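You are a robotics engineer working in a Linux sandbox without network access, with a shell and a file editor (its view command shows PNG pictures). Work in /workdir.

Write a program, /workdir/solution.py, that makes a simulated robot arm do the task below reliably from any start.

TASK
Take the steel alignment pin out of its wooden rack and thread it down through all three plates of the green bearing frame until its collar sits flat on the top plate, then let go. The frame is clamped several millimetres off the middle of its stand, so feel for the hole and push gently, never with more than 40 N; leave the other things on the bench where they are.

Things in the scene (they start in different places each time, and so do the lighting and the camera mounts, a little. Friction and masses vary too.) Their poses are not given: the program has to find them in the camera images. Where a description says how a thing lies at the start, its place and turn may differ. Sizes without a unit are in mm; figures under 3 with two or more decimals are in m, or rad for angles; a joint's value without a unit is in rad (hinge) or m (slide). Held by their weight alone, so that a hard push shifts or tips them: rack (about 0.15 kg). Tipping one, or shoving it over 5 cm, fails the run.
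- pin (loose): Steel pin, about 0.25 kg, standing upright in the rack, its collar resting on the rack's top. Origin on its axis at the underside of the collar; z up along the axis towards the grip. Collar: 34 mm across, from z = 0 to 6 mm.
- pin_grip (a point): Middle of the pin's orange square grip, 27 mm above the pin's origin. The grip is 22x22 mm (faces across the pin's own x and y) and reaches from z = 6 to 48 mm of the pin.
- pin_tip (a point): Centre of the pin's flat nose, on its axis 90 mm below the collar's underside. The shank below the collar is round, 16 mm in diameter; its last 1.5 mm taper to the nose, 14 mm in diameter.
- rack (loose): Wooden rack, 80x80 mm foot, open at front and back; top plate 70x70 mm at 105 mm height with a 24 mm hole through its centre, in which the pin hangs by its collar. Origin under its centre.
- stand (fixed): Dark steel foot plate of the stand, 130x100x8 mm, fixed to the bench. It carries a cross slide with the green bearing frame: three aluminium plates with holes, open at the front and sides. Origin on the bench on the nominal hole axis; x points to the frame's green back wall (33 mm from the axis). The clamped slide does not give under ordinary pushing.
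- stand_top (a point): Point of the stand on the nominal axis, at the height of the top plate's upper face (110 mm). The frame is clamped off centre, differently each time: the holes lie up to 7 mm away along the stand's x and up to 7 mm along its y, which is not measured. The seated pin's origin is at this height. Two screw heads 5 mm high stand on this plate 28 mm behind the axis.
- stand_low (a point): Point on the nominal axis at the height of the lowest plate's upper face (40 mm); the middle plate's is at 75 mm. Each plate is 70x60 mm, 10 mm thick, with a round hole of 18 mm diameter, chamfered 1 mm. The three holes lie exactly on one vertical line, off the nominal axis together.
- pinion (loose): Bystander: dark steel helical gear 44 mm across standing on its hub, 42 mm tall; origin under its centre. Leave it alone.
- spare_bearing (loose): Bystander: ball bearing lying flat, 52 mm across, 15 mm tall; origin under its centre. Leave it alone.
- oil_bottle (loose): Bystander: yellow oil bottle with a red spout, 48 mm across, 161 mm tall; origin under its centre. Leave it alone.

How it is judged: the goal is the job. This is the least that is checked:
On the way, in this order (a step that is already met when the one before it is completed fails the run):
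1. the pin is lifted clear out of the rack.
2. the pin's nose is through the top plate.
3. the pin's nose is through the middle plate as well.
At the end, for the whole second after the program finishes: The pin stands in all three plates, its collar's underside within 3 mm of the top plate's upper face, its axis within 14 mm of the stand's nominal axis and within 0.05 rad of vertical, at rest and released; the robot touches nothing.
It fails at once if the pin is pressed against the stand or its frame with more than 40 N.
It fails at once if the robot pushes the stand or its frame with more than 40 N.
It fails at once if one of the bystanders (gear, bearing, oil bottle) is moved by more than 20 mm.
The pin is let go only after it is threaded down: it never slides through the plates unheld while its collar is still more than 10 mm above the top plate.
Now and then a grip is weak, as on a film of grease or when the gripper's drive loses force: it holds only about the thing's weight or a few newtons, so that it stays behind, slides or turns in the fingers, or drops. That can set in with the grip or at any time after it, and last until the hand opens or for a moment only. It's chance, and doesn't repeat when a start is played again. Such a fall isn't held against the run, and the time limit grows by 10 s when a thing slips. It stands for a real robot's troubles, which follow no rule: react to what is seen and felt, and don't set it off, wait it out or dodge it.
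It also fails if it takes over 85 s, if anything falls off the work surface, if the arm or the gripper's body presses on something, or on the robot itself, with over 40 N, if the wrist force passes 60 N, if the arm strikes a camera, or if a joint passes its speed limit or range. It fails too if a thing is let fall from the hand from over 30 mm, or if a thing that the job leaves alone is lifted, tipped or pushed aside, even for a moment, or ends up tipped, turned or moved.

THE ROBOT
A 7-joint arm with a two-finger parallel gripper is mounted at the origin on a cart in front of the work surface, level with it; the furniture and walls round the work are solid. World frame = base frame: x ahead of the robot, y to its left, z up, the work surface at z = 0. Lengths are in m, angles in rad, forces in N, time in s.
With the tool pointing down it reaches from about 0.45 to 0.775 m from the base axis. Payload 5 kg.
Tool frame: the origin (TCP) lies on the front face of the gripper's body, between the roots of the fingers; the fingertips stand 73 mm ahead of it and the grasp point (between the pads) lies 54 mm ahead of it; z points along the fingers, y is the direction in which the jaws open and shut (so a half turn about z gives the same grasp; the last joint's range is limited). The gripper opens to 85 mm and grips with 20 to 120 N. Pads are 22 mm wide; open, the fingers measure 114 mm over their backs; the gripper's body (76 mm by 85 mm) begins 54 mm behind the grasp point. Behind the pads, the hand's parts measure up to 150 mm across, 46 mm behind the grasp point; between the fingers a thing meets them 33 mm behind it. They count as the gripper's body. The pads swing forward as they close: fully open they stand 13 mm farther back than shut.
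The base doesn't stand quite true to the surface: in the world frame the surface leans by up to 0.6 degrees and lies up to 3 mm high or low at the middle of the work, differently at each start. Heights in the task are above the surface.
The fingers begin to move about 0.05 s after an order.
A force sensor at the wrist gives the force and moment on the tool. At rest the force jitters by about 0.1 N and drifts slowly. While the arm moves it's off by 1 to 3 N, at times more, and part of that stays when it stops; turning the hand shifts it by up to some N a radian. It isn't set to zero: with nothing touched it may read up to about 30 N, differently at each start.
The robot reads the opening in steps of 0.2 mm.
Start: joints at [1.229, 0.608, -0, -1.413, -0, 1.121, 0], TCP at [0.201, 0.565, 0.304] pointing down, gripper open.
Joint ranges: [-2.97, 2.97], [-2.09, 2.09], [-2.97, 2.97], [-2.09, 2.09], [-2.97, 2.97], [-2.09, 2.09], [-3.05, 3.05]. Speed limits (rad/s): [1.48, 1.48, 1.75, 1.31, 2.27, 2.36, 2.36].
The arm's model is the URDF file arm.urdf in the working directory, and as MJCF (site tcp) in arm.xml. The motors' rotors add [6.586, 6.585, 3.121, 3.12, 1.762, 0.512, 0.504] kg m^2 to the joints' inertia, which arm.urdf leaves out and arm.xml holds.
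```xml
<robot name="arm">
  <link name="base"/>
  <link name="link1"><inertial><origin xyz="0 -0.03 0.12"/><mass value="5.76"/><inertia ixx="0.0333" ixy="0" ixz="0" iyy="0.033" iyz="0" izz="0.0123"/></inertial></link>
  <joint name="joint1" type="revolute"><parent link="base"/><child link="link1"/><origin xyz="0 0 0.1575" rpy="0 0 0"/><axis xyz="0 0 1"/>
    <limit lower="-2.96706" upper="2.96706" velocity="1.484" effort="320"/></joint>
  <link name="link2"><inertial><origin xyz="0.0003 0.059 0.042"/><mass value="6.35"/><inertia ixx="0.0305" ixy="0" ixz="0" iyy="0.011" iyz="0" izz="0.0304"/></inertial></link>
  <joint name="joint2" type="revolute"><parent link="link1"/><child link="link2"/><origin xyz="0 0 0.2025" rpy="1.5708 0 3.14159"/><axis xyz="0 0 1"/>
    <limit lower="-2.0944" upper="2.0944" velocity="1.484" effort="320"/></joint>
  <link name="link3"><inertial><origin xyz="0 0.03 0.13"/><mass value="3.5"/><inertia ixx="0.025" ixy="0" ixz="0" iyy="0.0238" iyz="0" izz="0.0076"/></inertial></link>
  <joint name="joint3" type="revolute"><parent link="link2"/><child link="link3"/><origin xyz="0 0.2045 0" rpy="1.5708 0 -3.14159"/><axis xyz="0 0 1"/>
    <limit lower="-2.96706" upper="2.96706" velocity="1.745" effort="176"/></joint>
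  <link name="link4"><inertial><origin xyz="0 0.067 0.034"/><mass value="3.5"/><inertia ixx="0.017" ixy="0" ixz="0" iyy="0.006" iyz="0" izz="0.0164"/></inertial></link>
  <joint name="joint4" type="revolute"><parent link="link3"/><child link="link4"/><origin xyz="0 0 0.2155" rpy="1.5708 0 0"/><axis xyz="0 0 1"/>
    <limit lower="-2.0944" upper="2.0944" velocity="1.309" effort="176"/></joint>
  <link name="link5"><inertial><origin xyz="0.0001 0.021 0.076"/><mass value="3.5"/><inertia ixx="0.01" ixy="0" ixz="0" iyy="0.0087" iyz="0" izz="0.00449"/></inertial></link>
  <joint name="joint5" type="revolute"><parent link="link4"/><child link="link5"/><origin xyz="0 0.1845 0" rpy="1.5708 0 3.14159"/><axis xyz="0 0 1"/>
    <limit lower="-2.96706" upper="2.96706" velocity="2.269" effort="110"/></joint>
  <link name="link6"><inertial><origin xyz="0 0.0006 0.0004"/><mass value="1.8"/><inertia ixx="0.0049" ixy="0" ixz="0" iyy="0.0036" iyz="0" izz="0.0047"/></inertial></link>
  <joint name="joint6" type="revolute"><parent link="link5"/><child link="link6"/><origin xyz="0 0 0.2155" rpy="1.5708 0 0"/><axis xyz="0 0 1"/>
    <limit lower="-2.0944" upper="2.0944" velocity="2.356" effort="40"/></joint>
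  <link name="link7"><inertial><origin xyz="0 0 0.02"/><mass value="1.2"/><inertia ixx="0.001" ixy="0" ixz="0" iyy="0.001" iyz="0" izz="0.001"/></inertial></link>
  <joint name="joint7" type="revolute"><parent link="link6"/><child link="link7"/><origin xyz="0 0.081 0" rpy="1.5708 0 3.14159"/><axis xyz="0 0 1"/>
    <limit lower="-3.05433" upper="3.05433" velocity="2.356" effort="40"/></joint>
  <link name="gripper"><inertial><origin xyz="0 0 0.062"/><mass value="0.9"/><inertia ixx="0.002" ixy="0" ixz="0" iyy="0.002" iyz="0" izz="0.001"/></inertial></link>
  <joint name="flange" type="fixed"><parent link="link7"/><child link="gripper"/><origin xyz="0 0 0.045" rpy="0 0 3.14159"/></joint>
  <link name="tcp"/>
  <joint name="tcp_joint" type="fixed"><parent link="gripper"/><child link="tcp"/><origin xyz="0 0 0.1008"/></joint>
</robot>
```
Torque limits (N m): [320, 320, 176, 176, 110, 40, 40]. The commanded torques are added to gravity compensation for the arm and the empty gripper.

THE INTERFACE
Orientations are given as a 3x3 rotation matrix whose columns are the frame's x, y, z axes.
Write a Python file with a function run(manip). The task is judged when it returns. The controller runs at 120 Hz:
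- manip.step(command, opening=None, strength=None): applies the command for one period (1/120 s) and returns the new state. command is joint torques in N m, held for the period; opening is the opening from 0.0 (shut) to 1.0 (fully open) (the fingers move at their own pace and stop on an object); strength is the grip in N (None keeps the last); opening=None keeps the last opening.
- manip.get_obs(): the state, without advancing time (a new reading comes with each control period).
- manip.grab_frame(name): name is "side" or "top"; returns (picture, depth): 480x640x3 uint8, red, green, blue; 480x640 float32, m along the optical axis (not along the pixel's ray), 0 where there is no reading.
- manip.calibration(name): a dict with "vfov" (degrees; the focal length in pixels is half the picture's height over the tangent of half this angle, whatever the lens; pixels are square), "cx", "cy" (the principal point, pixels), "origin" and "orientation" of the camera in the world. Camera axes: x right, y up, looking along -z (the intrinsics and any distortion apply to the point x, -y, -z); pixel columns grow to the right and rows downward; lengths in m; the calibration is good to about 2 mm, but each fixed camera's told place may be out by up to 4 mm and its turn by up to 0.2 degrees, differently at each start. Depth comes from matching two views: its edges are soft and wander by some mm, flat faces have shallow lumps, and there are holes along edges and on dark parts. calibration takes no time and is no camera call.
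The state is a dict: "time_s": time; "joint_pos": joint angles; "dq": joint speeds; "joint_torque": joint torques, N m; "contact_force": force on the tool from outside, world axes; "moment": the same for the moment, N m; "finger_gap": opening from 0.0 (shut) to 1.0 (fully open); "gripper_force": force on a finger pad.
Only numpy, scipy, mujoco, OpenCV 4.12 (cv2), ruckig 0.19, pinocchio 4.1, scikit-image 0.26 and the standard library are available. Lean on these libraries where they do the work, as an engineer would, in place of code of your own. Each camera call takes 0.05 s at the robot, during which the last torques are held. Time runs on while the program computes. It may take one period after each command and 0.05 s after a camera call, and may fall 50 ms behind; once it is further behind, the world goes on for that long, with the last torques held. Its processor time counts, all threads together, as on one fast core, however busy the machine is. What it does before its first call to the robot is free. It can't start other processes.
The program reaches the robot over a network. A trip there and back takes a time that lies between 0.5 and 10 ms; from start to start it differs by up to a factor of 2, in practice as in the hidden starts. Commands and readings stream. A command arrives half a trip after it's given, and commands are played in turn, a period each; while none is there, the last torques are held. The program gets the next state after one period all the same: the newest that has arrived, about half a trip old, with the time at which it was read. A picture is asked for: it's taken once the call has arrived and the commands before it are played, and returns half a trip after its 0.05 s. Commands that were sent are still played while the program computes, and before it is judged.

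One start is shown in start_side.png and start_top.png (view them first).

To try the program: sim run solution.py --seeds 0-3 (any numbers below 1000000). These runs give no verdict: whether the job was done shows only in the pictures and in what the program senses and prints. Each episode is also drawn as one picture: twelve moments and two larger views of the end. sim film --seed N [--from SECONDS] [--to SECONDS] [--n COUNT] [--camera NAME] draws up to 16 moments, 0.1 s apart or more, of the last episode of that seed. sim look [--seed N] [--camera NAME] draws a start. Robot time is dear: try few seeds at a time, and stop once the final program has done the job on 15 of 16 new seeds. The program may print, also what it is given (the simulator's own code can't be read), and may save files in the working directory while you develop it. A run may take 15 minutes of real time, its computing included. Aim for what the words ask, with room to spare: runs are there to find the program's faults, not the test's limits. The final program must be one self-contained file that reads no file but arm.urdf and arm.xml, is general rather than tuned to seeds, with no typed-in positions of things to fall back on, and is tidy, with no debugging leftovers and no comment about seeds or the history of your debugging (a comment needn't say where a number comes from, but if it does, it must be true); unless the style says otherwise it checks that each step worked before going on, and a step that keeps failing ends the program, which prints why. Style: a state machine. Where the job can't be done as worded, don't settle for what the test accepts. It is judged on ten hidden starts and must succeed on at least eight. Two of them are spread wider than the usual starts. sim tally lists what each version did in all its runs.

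```bash
cd /workdir; ls -la; cat arm.xml; sim --help; nproc
```

View /workdir/start_side.png

View /workdir/start_top.png

```text
total 964
drwxr-xr-x  3 agent agent   4096 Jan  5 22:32 .
drwxr-xr-x 23 root  root    4096 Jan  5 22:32 ..
-rw-r--r--  1 agent agent   3293 Jan  1  1970 arm.urdf
-rw-r--r--  1 agent agent   2247 Jan  1  1970 arm.xml
drwxr-xr-x  2 agent agent   4096 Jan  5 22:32 pics
-rw-r--r--  1 agent agent 508152 Jan  1  1970 start_side.png
-rw-r--r--  1 agent agent 450635 Jan  1  1970 start_top.png
<mujoco model="arm">
  <compiler angle="radian" eulerseq="XYZ"/>
  <worldbody>
    <body name="link1" pos="0 0 0.1575" euler="0 0 0">
      <joint name="joint1" axis="0 0 1" range="-2.96706 2.96706" armature="6.59"/>
      <inertial pos="0 -0.03 0.12" mass="5.76" fullinertia="0.0333 0.033 0.0123 0 0 0"/>
      <body name="link2" pos="0 0 0.2025" euler="1.5708 0 3.14159">
        <joint name="joint2" axis="0 0 1" range="-2.0944 2.0944" armature="6.58"/>
        <inertial pos="0.0003 0.059 0.042" mass="6.35" fullinertia="0.0305 0.011 0.0304 0 0 0"/>
        <body name="link3" pos="0 0.2045 0" euler="1.5708 0 -3.14159">
          <joint name="joint3" axis="0 0 1" range="-2.96706 2.96706" armature="3.12"/>
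          <inertial pos="0 0.03 0.13" mass="3.5" fullinertia="0.025 0.0238 0.0076 0 0 0"/>
          <body name="link4" pos="0 0 0.2155" euler="1.5708 0 0">
            <joint name="joint4" axis="0 0 1" range="-2.0944 2.0944" armature="3.12"/>
            <inertial pos="0 0.067 0.034" mass="3.5" fullinertia="0.017 0.006 0.0164 0 0 0"/>
            <body name="link5" pos="0 0.1845 0" euler="1.5708 0 3.14159">
              <joint name="joint5" axis="0 0 1" range="-2.96706 2.96706" armature="1.76"/>
              <inertial pos="0.0001 0.021 0.076" mass="3.5" fullinertia="0.01 0.0087 0.00449 0 0 0"/>
              <body name="link6" pos="0 0 0.2155" euler="1.5708 0 0">
                <joint name="joint6" axis="0 0 1" range="-2.0944 2.0944" armature="0.512"/>
                <inertial pos="0 0.0006 0.0004" mass="1.8" fullinertia="0.0049 0.0036 0.0047 0 0 0"/>
                <body name="link7" pos="0 0.081 0" euler="1.5708 0 3.14159">
                  <joint name="joint7" axis="0 0 1" range="-3.05433 3.05433" armature="0.504"/>
                  <inertial pos="0 0 0.02" mass="1.2" fullinertia="0.001 0.001 0.001 0 0 0"/>
                  <body name="gripper" pos="0 0 0.045" euler="0 0 3.14159">
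                    <inertial pos="0 0 0.062" mass="0.9" diaginertia="0.002 0.002 0.001"/>
                    <site name="tcp" pos="0 0 0.1008"/>
                  </body>
                </body>
              </body>
            </body>
          </body>
        </body>
      </body>
    </body>
  </worldbody>
</mujoco>usage: sim [-h] {run,look,film,tally} ...

positional arguments:
  {run,look,film,tally}

options:
  -h, --help            show this help message and exit
4
```

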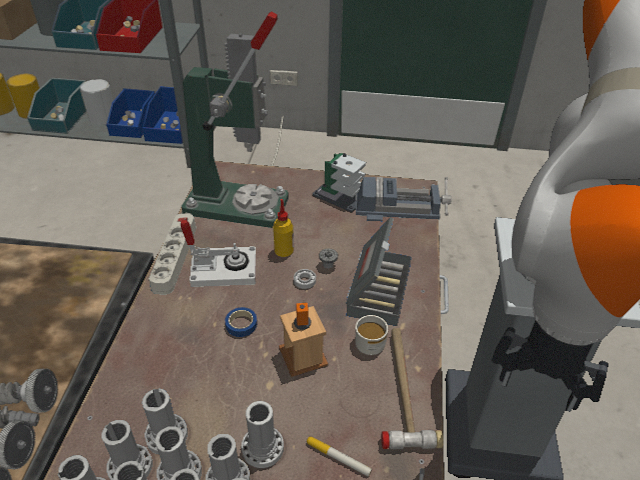

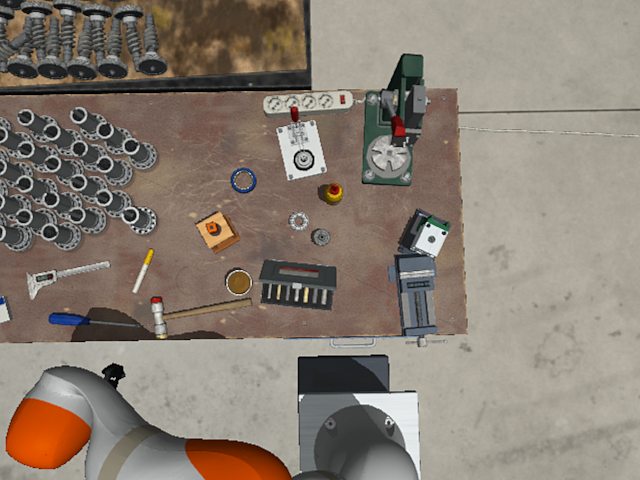

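```bash
cd /workdir; sim run --help; sim look --help; sim film --help; mkdir -p data; cat > cap.py <<'E'
import numpy as np, pickle, time
def run(manip):
    d={}
    for n in ("side","top"):
        d[n]=[manip.grab_frame(n) for _ in range(3)]
        d[n+"_cal"]=manip.calibration(n)
    d['obs']=manip.get_obs()
    print(d['obs'],d['side_cal'],d['top_cal'])
    k=int(abs(d['top_cal']['origin'][0])*1e7)%100000
    print("key",k)
    pickle.dump(d,open(f"data/c{k}.pkl","wb"))
E
time sim run cap.py --seeds 0-5; ls data pics
```

```text
usage: sim run [-h] [--seeds SEEDS] [--film] program

positional arguments:
  program

options:
  -h, --help     show this help message and exit
  --seeds SEEDS
  --film
usage: sim look [-h] [--seed SEED] [--camera CAMERA]

options:
  -h, --help       show this help message and exit
  --seed SEED
  --camera CAMERA
usage: sim film [-h] [--seed SEED] [--from START] [--to STOP] [--n N]
                [--camera CAMERA]

options:
  -h, --help       show this help message and exit
  --seed SEED
  --from START
  --to STOP
  --n N
  --camera CAMERA
seed 0: ran (1.6 s)
  peaks (forces smoothed over 0.04 s; joint_speed as a share of its limit): {'wrist_N': 0.41, 'joint_speed': 0.01}
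  printed:
    {'time_s': 0.3, 'joint_pos': array([ 1.22899937e+00,  6.08402883e-01,  5.09385667e-05, -1.41359234e+00,
            1.66628334e-06,  1.12060330e+00,  5.15947913e-06]), 'dq': array([-0.00047241,  0.00038494,  0.00061379,  0.00031712,  0.00053073,
           -0.00010923, -0.00057676]), 'joint_torque': array([-1.31694477e-01, -5.83984041e+01, -5.51067704e-01,  2.38043310e+01,
           -6.53417591e-01,  1.04282552e-02,  9.06742261e-03]), 'contact_force': array([  6.82375097,  13.31268312, -22.37305015]), 'moment': array([ 0.32116753, -0.40397236, -0.14770733]), 'gripper_force': 0.0, 'finger_gap': 0.9998009367681499} {'vfov': 44.39973713383316, 'cx': 323.1431184812221, 'cy': 234.61830888946858, 'origin': array([0.43722534, 1.09247261, 0.992484  ]), 'orientation': array([[-0.99418996,  0.06312303, -0.08718836],
           [-0.10705677, -0.66405523,  0.73997939],
           [-0.01118815,  0.74501418,  0.66695479]])} {'vfov': 45.891711593506095, 'cx': 312.0680516186498, 'cy': 242.86051253283816, 'origin': array([0.42055919, 0.13325811, 1.53522633]), 'orientation': array([[ 0.00408434,  0.99445787, -0.10505644],
           [-0.99998483,  0.00367357, -0.00410319],
           [-0.00369451,  0.1050716 ,  0.9944578 ]])}
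    key 5591
seed 1: ran (1.61 s)
  peaks (forces smoothed over 0.04 s; joint_speed as a share of its limit): {'wrist_N': 0.39, 'joint_speed': 0.01}
  printed:
    {'time_s': 0.3083, 'joint_pos': array([ 1.22896358e+00,  6.08303698e-01,  1.48165846e-05, -1.41357305e+00,
            2.31139819e-05,  1.12056508e+00, -1.97309660e-05]), 'dq': array([ 0.0004136 ,  0.00053514, -0.00032472,  0.0001576 , -0.00132159,
            0.00013154, -0.00050593]), 'joint_torque': array([-4.47162808e-01, -5.80691521e+01, -6.91420508e-01,  2.39343776e+01,
           -6.54749461e-01, -1.34130509e-02,  2.49834538e-03]), 'contact_force': array([  2.00254811, -12.57086946,  -5.78986658]), 'moment': array([-0.13788341,  0.05174242, -0.15308993]), 'gripper_force': 0.0, 'finger_gap': 0.9998009367681499} {'vfov': 44.39973713383316, 'cx': 323.1431184812221, 'cy': 234.61830888946858, 'origin': array([0.46292672, 1.10373363, 1.0075277 ]), 'orientation': array([[-0.99593353,  0.06213572, -0.06523464],
           [-0.09006897, -0.67067964,  0.73625838],
           [ 0.0019964 ,  0.73914002,  0.67354884]])} {'vfov': 45.891711593506095, 'cx': 312.0680516186498, 'cy': 242.86051253283816, 'origin': array([0.43521255, 0.13119532, 1.53052372]), 'orientation': array([[-0.01928192,  0.99704477, -0.07436352],
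           [-0.99979509, -0.01876962,  0.00758183],
           [ 0.00616365,  0.07449448,  0.99720238]])}
    key 52125
seed 2: ran (1.61 s)
  peaks (forces smoothed over 0.04 s; joint_speed as a share of its limit): {'wrist_N': 0.4, 'joint_speed': 0.01}
  printed:
    {'time_s': 0.3083, 'joint_pos': array([ 1.22899020e+00,  6.08340156e-01,  1.48113769e-05, -1.41358426e+00,
           -7.83284300e-06,  1.12055376e+00,  5.73191332e-05]), 'dq': array([ 0.00021445, -0.00026335,  0.00121062,  0.0010707 , -0.00040829,
           -0.00050373, -0.00031927]), 'joint_torque': array([-5.18482652e-02, -5.84526736e+01, -5.18837772e-01,  2.37876748e+01,
           -6.20939249e-01,  1.34729488e-02, -2.55387679e-03]), 'contact_force': array([ -0.50467202,  -4.85336538, -19.32692818]), 'moment': array([ 0.16872618,  0.26040114, -0.06953023]), 'gripper_force': 0.0, 'finger_gap': 0.9998009367681499} {'vfov': 44.39973713383316, 'cx': 323.1431184812221, 'cy': 234.61830888946858, 'origin': array([0.45733798, 1.08992372, 1.00801921]), 'orientation': array([[-0.9943612 ,  0.05603847, -0.09003053],
           [-0.10402676, -0.6803423 ,  0.72547419],
           [-0.02059712,  0.73074896,  0.68233548]])} {'vfov': 45.891711593506095, 'cx': 312.0680516186498, 'cy': 242.86051253283816, 'origin': array([0.4043238 , 0.11299483, 1.55528072]), 'orientation': array([[-0.02899457,  0.9942331 , -0.10324656],
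           [-0.99950506, -0.03009848, -0.00914981],
           [-0.01220461,  0.10293017,  0.99461371]])}
    key 43238
seed 3: ran (1.61 s)
  peaks (forces smoothed over 0.04 s; joint_speed as a share of its limit): {'wrist_N': 0.4, 'joint_speed': 0.01}
  printed:
    {'time_s': 0.3083, 'joint_pos': array([ 1.22901107e+00,  6.08384681e-01,  1.43900642e-05, -1.41360887e+00,
            4.25361798e-05,  1.12053502e+00,  4.86594323e-05]), 'dq': array([-0.00093555, -0.00072181,  0.00174324, -0.00088838, -0.00053274,
           -0.00042226, -0.00058628]), 'joint_torque': array([ 4.73887729e-01, -5.84093000e+01, -2.81934043e-01,  2.38186272e+01,
           -6.29326509e-01,  2.46842189e-02, -3.89849961e-03]), 'contact_force': array([6.3165013 , 0.06731839, 0.54030401]), 'moment': array([-0.00190083, -0.08178139, -0.04306953]), 'gripper_force': 0.0, 'finger_gap': 0.9998009367681499} {'vfov': 44.39973713383316, 'cx': 323.1431184812221, 'cy': 234.61830888946858, 'origin': array([0.4268081 , 1.09067431, 0.99755891]), 'orientation': array([[-0.9884462 ,  0.11057999, -0.10366379],
           [-0.15123009, -0.67357499,  0.723482  ],
           [ 0.0101773 ,  0.73080011,  0.68251565]])} {'vfov': 45.891711593506095, 'cx': 312.0680516186498, 'cy': 242.86051253283816, 'origin': array([0.40715997, 0.11877678, 1.54769707]), 'orientation': array([[-0.01249579,  0.99496325, -0.09945848],
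           [-0.99989543, -0.0131575 , -0.00599997],
           [-0.00727838,  0.0993731 ,  0.99502362]])}
    key 71599
seed 4: ran (1.61 s)
  peaks (forces smoothed over 0.04 s; joint_speed as a share of its limit): {'wrist_N': 0.4, 'joint_speed': 0.01}
  printed:
    {'time_s': 0.3083, 'joint_pos': array([ 1.22900536e+00,  6.08401222e-01,  1.41924527e-05, -1.41359669e+00,
            3.24713656e-06,  1.12054399e+00,  2.36859109e-05]), 'dq': array([-1.03699195e-03,  8.46673073e-04,  5.68231332e-04,  1.32880088e-03,
            8.18665002e-06, -5.93713500e-04, -1.81107230e-04]), 'joint_torque': array([-2.98525911e-01, -5.80711177e+01, -6.12851130e-01,  2.39448126e+01,
           -6.44244262e-01, -3.15135178e-03,  5.87093645e-03]), 'contact_force': array([-15.61992421,  -1.37653415,  -4.75289756]), 'moment': array([ 0.0156373 ,  0.48701243, -0.17739423]), 'gripper_force': 0.0, 'finger_gap': 0.9998009367681499} {'vfov': 44.39973713383316, 'cx': 323.1431184812221, 'cy': 234.61830888946858, 'origin': array([0.44962216, 1.10692109, 1.00978079]), 'orientation': array([[-0.98899072,  0.11609875, -0.09175201],
           [-0.14562787, -0.65355692,  0.7427354 ],
           [ 0.02626549,  0.74792007,  0.66326895]])} {'vfov': 45.891711593506095, 'cx': 312.0680516186498, 'cy': 242.86051253283816, 'origin': array([0.43330151, 0.13155092, 1.53078379]), 'orientation': array([[-0.03148406,  0.9943882 , -0.10099929],
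           [-0.99948114, -0.03063492,  0.00994774],
           [ 0.00679781,  0.10126008,  0.99483676]])}
    key 33015
seed 5: ran (1.61 s)
  peaks (forces smoothed over 0.04 s; joint_speed as a share of its limit): {'wrist_N': 0.4, 'joint_speed': 0.01}
  printed:
    {'time_s': 0.3083, 'joint_pos': array([ 1.22899616e+00,  6.08357520e-01, -1.13936218e-06, -1.41358557e+00,
            2.73399514e-05,  1.12053776e+00, -1.12161768e-06]), 'dq': array([ 0.0005552 ,  0.00045904, -0.00018605,  0.0001709 , -0.00096545,
           -0.00140559, -0.00039122]), 'joint_torque': array([-1.87715488e-01, -5.84857600e+01, -5.71182160e-01,  2.37646074e+01,
           -6.42219279e-01,  1.24471617e-02,  9.75628982e-03]), 'contact_force': array([  3.02242567, -15.83574288,  -3.09889281]), 'moment': array([-0.93761676, -0.30840623,  0.65248928]), 'gripper_force': 0.0, 'finger_gap': 0.9998009367681499} {'vfov': 44.39973713383316, 'cx': 323.1431184812221, 'cy': 234.61830888946858, 'origin': array([0.46682089, 1.084627  , 0.99954939]), 'orientation': array([[-0.99680596,  0.04205054, -0.06789421],
           [-0.07817538, -0.68755544,  0.72191144],
           [-0.01632427,  0.72491328,  0.68864668]])} {'vfov': 45.891711593506095, 'cx': 312.0680516186498, 'cy': 242.86051253283816, 'origin': array([0.39840427, 0.11603021, 1.55560154]), 'orientation': array([[-0.01846414,  0.99356734, -0.11172739],
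           [-0.99980442, -0.01913991, -0.00497873],
           [-0.00708516,  0.11161361,  0.99372642]])}
    key 84042
6 run
data:
c33015.pkl
c43238.pkl
c52125.pkl
c5591.pkl
c71599.pkl
c84042.pkl

pics:

real	0m16.618s
user	0m0.022s
sys	0m0.009s
```

```bash
cd /workdir; i=0; for k in 5591 52125 43238 71599 33015 84042; do mv data/c$k.pkl data/s$i.pkl; i=$((i+1)); done; ls . pics
cat > v.py <<'E'
import pickle,numpy as np,cv2
D=[pickle.load(open(f'data/s{i}.pkl','rb')) for i in range(6)]
for n in('top','side'):
    im=[d[n][0][0][...,::-1] for d in D]
    cv2.imwrite(f'all_{n}.png',np.vstack([np.hstack(im[:3]),np.hstack(im[3:])]))
E
python3 v.py
```

View /workdir/all_top.png

View /workdir/all_side.png

```text
.:
arm.urdf
arm.xml
cap.py
data
pics
start_side.png
start_top.png

pics:
```

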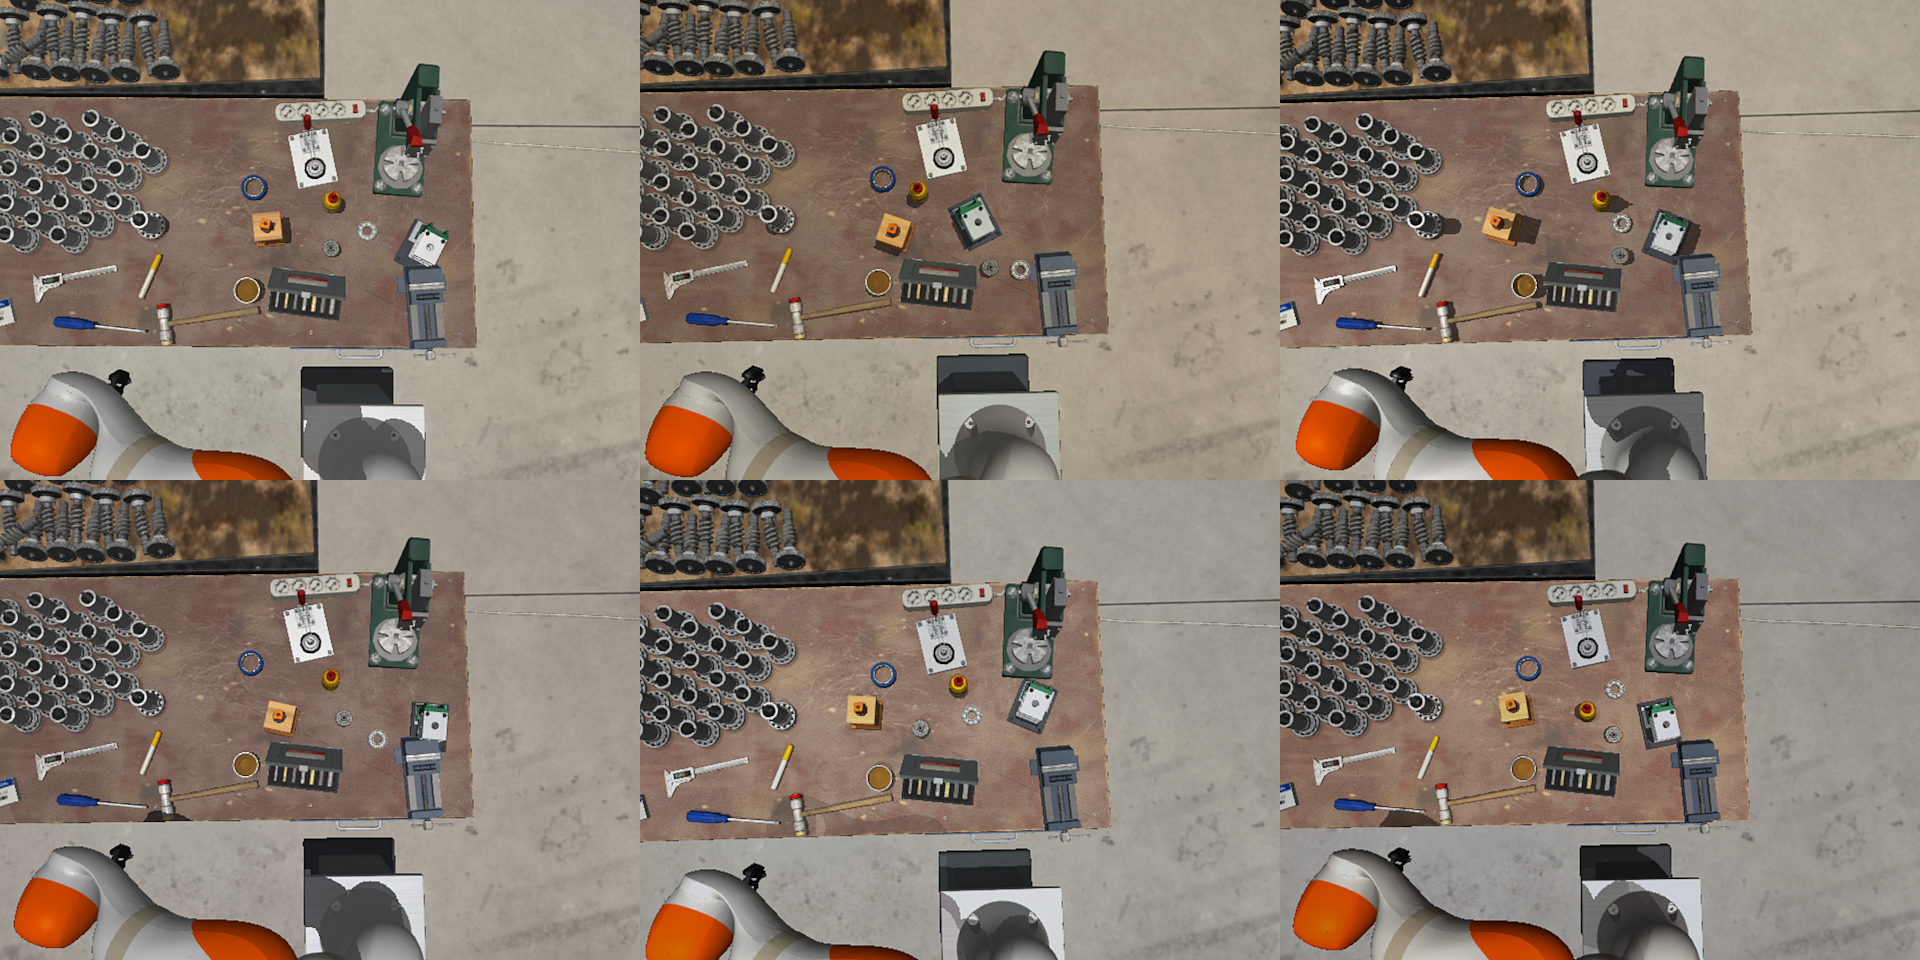

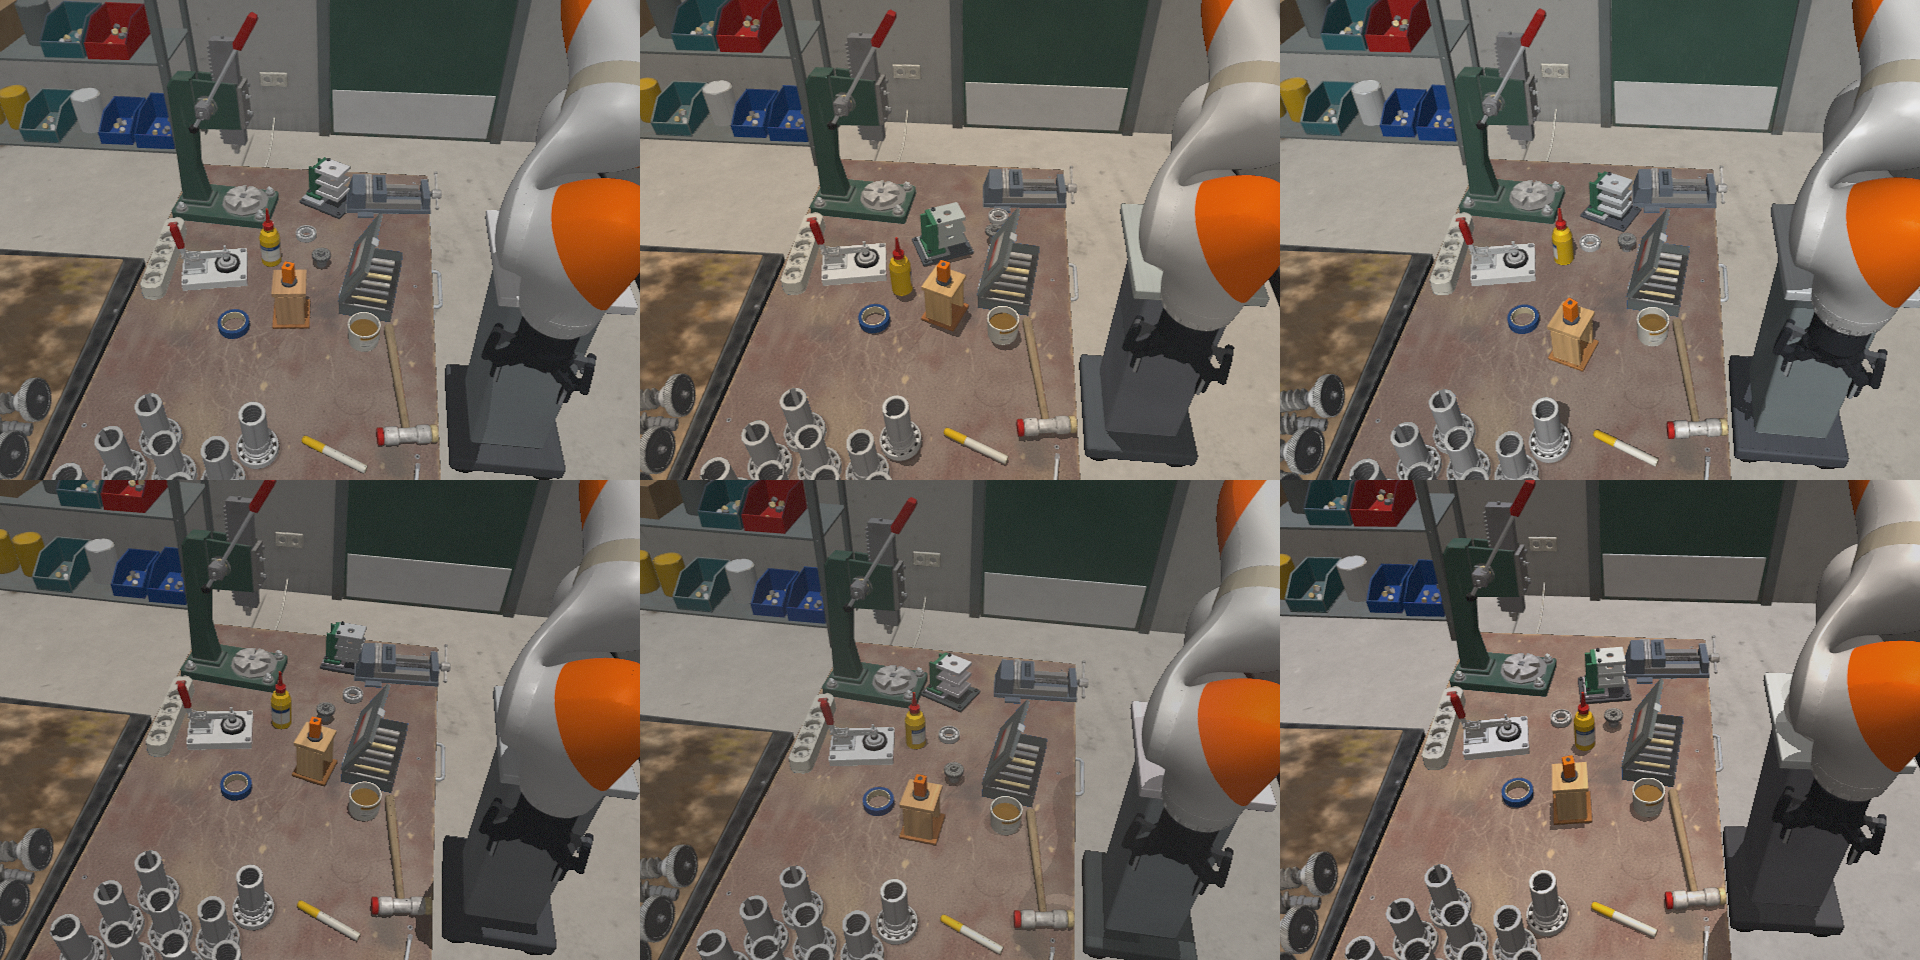

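```bash
cd /workdir; cat > v.py <<'E'
import pickle,numpy as np,cv2
D=[pickle.load(open(f'data/s{i}.pkl','rb')) for i in range(6)]
def cloud(dep,c):
    f=240/np.tan(np.radians(c['vfov'])/2)
    v,u=np.mgrid[:480,:640]
    P=np.stack([(u-c['cx'])/f*dep,-(v-c['cy'])/f*dep,-dep],-1)
    return P@c['orientation'].T+c['origin']
pos={'top':[[(268,227),(428,245)],[(253,231),(335,220)],[(219,224),(390,235)],[(280,236),(434,243)],[(222,230),(396,223)],[(234,227),(383,240)]],
'side':[[(289,280),(331,175)],[(303,278),(306,220)],[(290,315),(332,188)],[(315,255),(346,160)],[(280,312),(312,192)],[(289,295),(328,183)]]}
for n in pos:
  rows=[]
  for j in range(2):
    a=[];b=[]
    for i,d in enumerate(D):
        u,v=pos[n][i][j]; r=32
        im,dep=d[n][0]; P=cloud(dep,d[n+'_cal'])
        s=np.s_[v-r:v+r,u-r:u+r]
        a.append(cv2.resize(im[s][...,::-1],None,fx=5,fy=5,interpolation=0))
        h=cv2.applyColorMap(np.clip(P[s][...,2]/0.17*255,0,255).astype('u1'),cv2.COLORMAP_TURBO); h[dep[s]==0]=0
        b.append(cv2.resize(h,None,fx=5,fy=5,interpolation=0))
        print(n,j,i,P[v,u].round(3), np.median(np.abs(d[n][0][1][s]-d[n][1][1][s])), np.std(d[n][0][0][s].astype(float)-d[n][1][0][s]))
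    rows+=[np.hstack(a),np.hstack(b)]
  cv2.imwrite(f'z_{n}.png',np.vstack(rows))
# height map
H=np.zeros((500,800),'f4')
for n in pos:
    P=cloud(D[4][n][0][1],D[4][n+'_cal'])[D[4][n][0][1]>0]
    r=((1.2-P[:,0])/0.002).astype(int);c=((0.9-P[:,1])/0.002).astype(int);k=(r>=0)&(r<500)&(c>=0)&(c<800)
    np.maximum.at(H,(r[k],c[k]),P[k,2])
    for z in np.arange(.15,.6,.05):
        k=(P[:,2]>z)&(P[:,2]<z+.05)&(P[:,0]>.4)&(P[:,0]<1)&(abs(P[:,1])<.4)
        if k.any():print(n,round(z,2),P[k].min(0).round(3),P[k].max(0).round(3))
cv2.imwrite('h.png',cv2.resize(cv2.applyColorMap(np.clip(cv2.dilate(H,np.ones((2,2)))/.5*255,0,255).astype('u1'),cv2.COLORMAP_TURBO),None,fx=2,fy=2))
E
python3 v.py
```

View /workdir/z_top.png

View /workdir/z_side.png

View /workdir/h.png

```text
top 0 0 [0.606 0.248 0.149] 0.0041157603 0.8762075024558728
top 0 1 [0.571 0.265 0.143] 0.004039228 0.8966034787247765
top 0 2 [0.605 0.358 0.148] 0.0040311217 0.8737900861095492
top 0 3 [0.565 0.207 0.149] 0.003987372 0.8774603472098026
top 0 4 [0.614 0.34  0.134] 0.0039278865 0.8611250965117555
top 0 5 [0.601 0.319 0.145] 0.004224062 0.8620143241665763
top 1 0 [ 0.57  -0.16   0.076] 0.0040838122 0.8625943388768887
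top 1 1 [0.601 0.06  0.08 ] 0.0037445426 0.9015970117349549
top 1 2 [ 0.575 -0.081  0.057] 0.004345298 0.8790359928772341
top 1 3 [ 0.55  -0.191  0.07 ] 0.004074812 0.8819456993220922
top 1 4 [ 0.625 -0.101  0.08 ] 0.0038914084 0.8568050876251386
top 1 5 [ 0.566 -0.06   0.104] 0.0042000413 0.8607085391022811
side 0 0 [0.607 0.267 0.117] 0.0034588575 2.6110910900737196
side 0 1 [0.578 0.273 0.123] 0.0037002563 2.752621988980458
side 0 2 [0.613 0.385 0.13 ] 0.00308007 2.59127661983575
side 0 3 [0.568 0.222 0.117] 0.003826201 2.751336206578698
side 0 4 [0.623 0.357 0.123] 0.002964139 2.5323876805621643
side 0 5 [0.606 0.342 0.125] 0.0030091405 2.600154246081081
side 1 0 [ 0.558 -0.128  0.1  ] 0.0055476427 2.4039483436235636
side 1 1 [0.594 0.077 0.111] 0.0041668415 2.510615360738588
side 1 2 [ 0.573 -0.042  0.103] 0.0045627356 2.4115897157278066
side 1 3 [ 0.55  -0.177  0.08 ] 0.006131947 2.556563842905303
side 1 4 [ 0.626 -0.062  0.105] 0.005186856 2.475482992873823
side 1 5 [ 0.558 -0.043  0.099] 0.004907131 2.6752676539739544
top 0.15 [ 0.614 -0.162  0.15 ] [0.927 0.354 0.2  ]
top 0.2 [ 0.754 -0.164  0.202] [ 0.929 -0.058  0.25 ]
top 0.25 [ 0.748 -0.146  0.253] [ 0.929 -0.045  0.3  ]
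top 0.3 [ 0.742 -0.148  0.3  ] [ 0.928 -0.042  0.35 ]
top 0.35 [ 0.739 -0.129  0.35 ] [ 0.921 -0.049  0.4  ]
top 0.4 [ 0.746 -0.115  0.4  ] [ 0.828 -0.045  0.45 ]
top 0.45 [ 0.716 -0.11   0.45 ] [ 0.822 -0.038  0.5  ]
top 0.5 [ 0.699 -0.06   0.501] [ 0.745 -0.036  0.545]
side 0.15 [ 0.614 -0.211  0.15 ] [0.964 0.358 0.2  ]
side 0.2 [ 0.769 -0.398  0.2  ] [ 0.951 -0.07   0.25 ]
side 0.25 [ 0.75  -0.344  0.25 ] [ 0.996 -0.045  0.3  ]
side 0.3 [ 0.75  -0.286  0.3  ] [ 0.97  -0.032  0.35 ]
side 0.35 [ 0.753 -0.315  0.35 ] [ 0.935 -0.044  0.4  ]
side 0.4 [ 0.754 -0.263  0.4  ] [ 0.849 -0.05   0.45 ]
side 0.45 [ 0.728 -0.15   0.45 ] [ 0.823 -0.034  0.5  ]
side 0.5 [ 0.709 -0.081  0.5  ] [ 0.737 -0.033  0.541]
```

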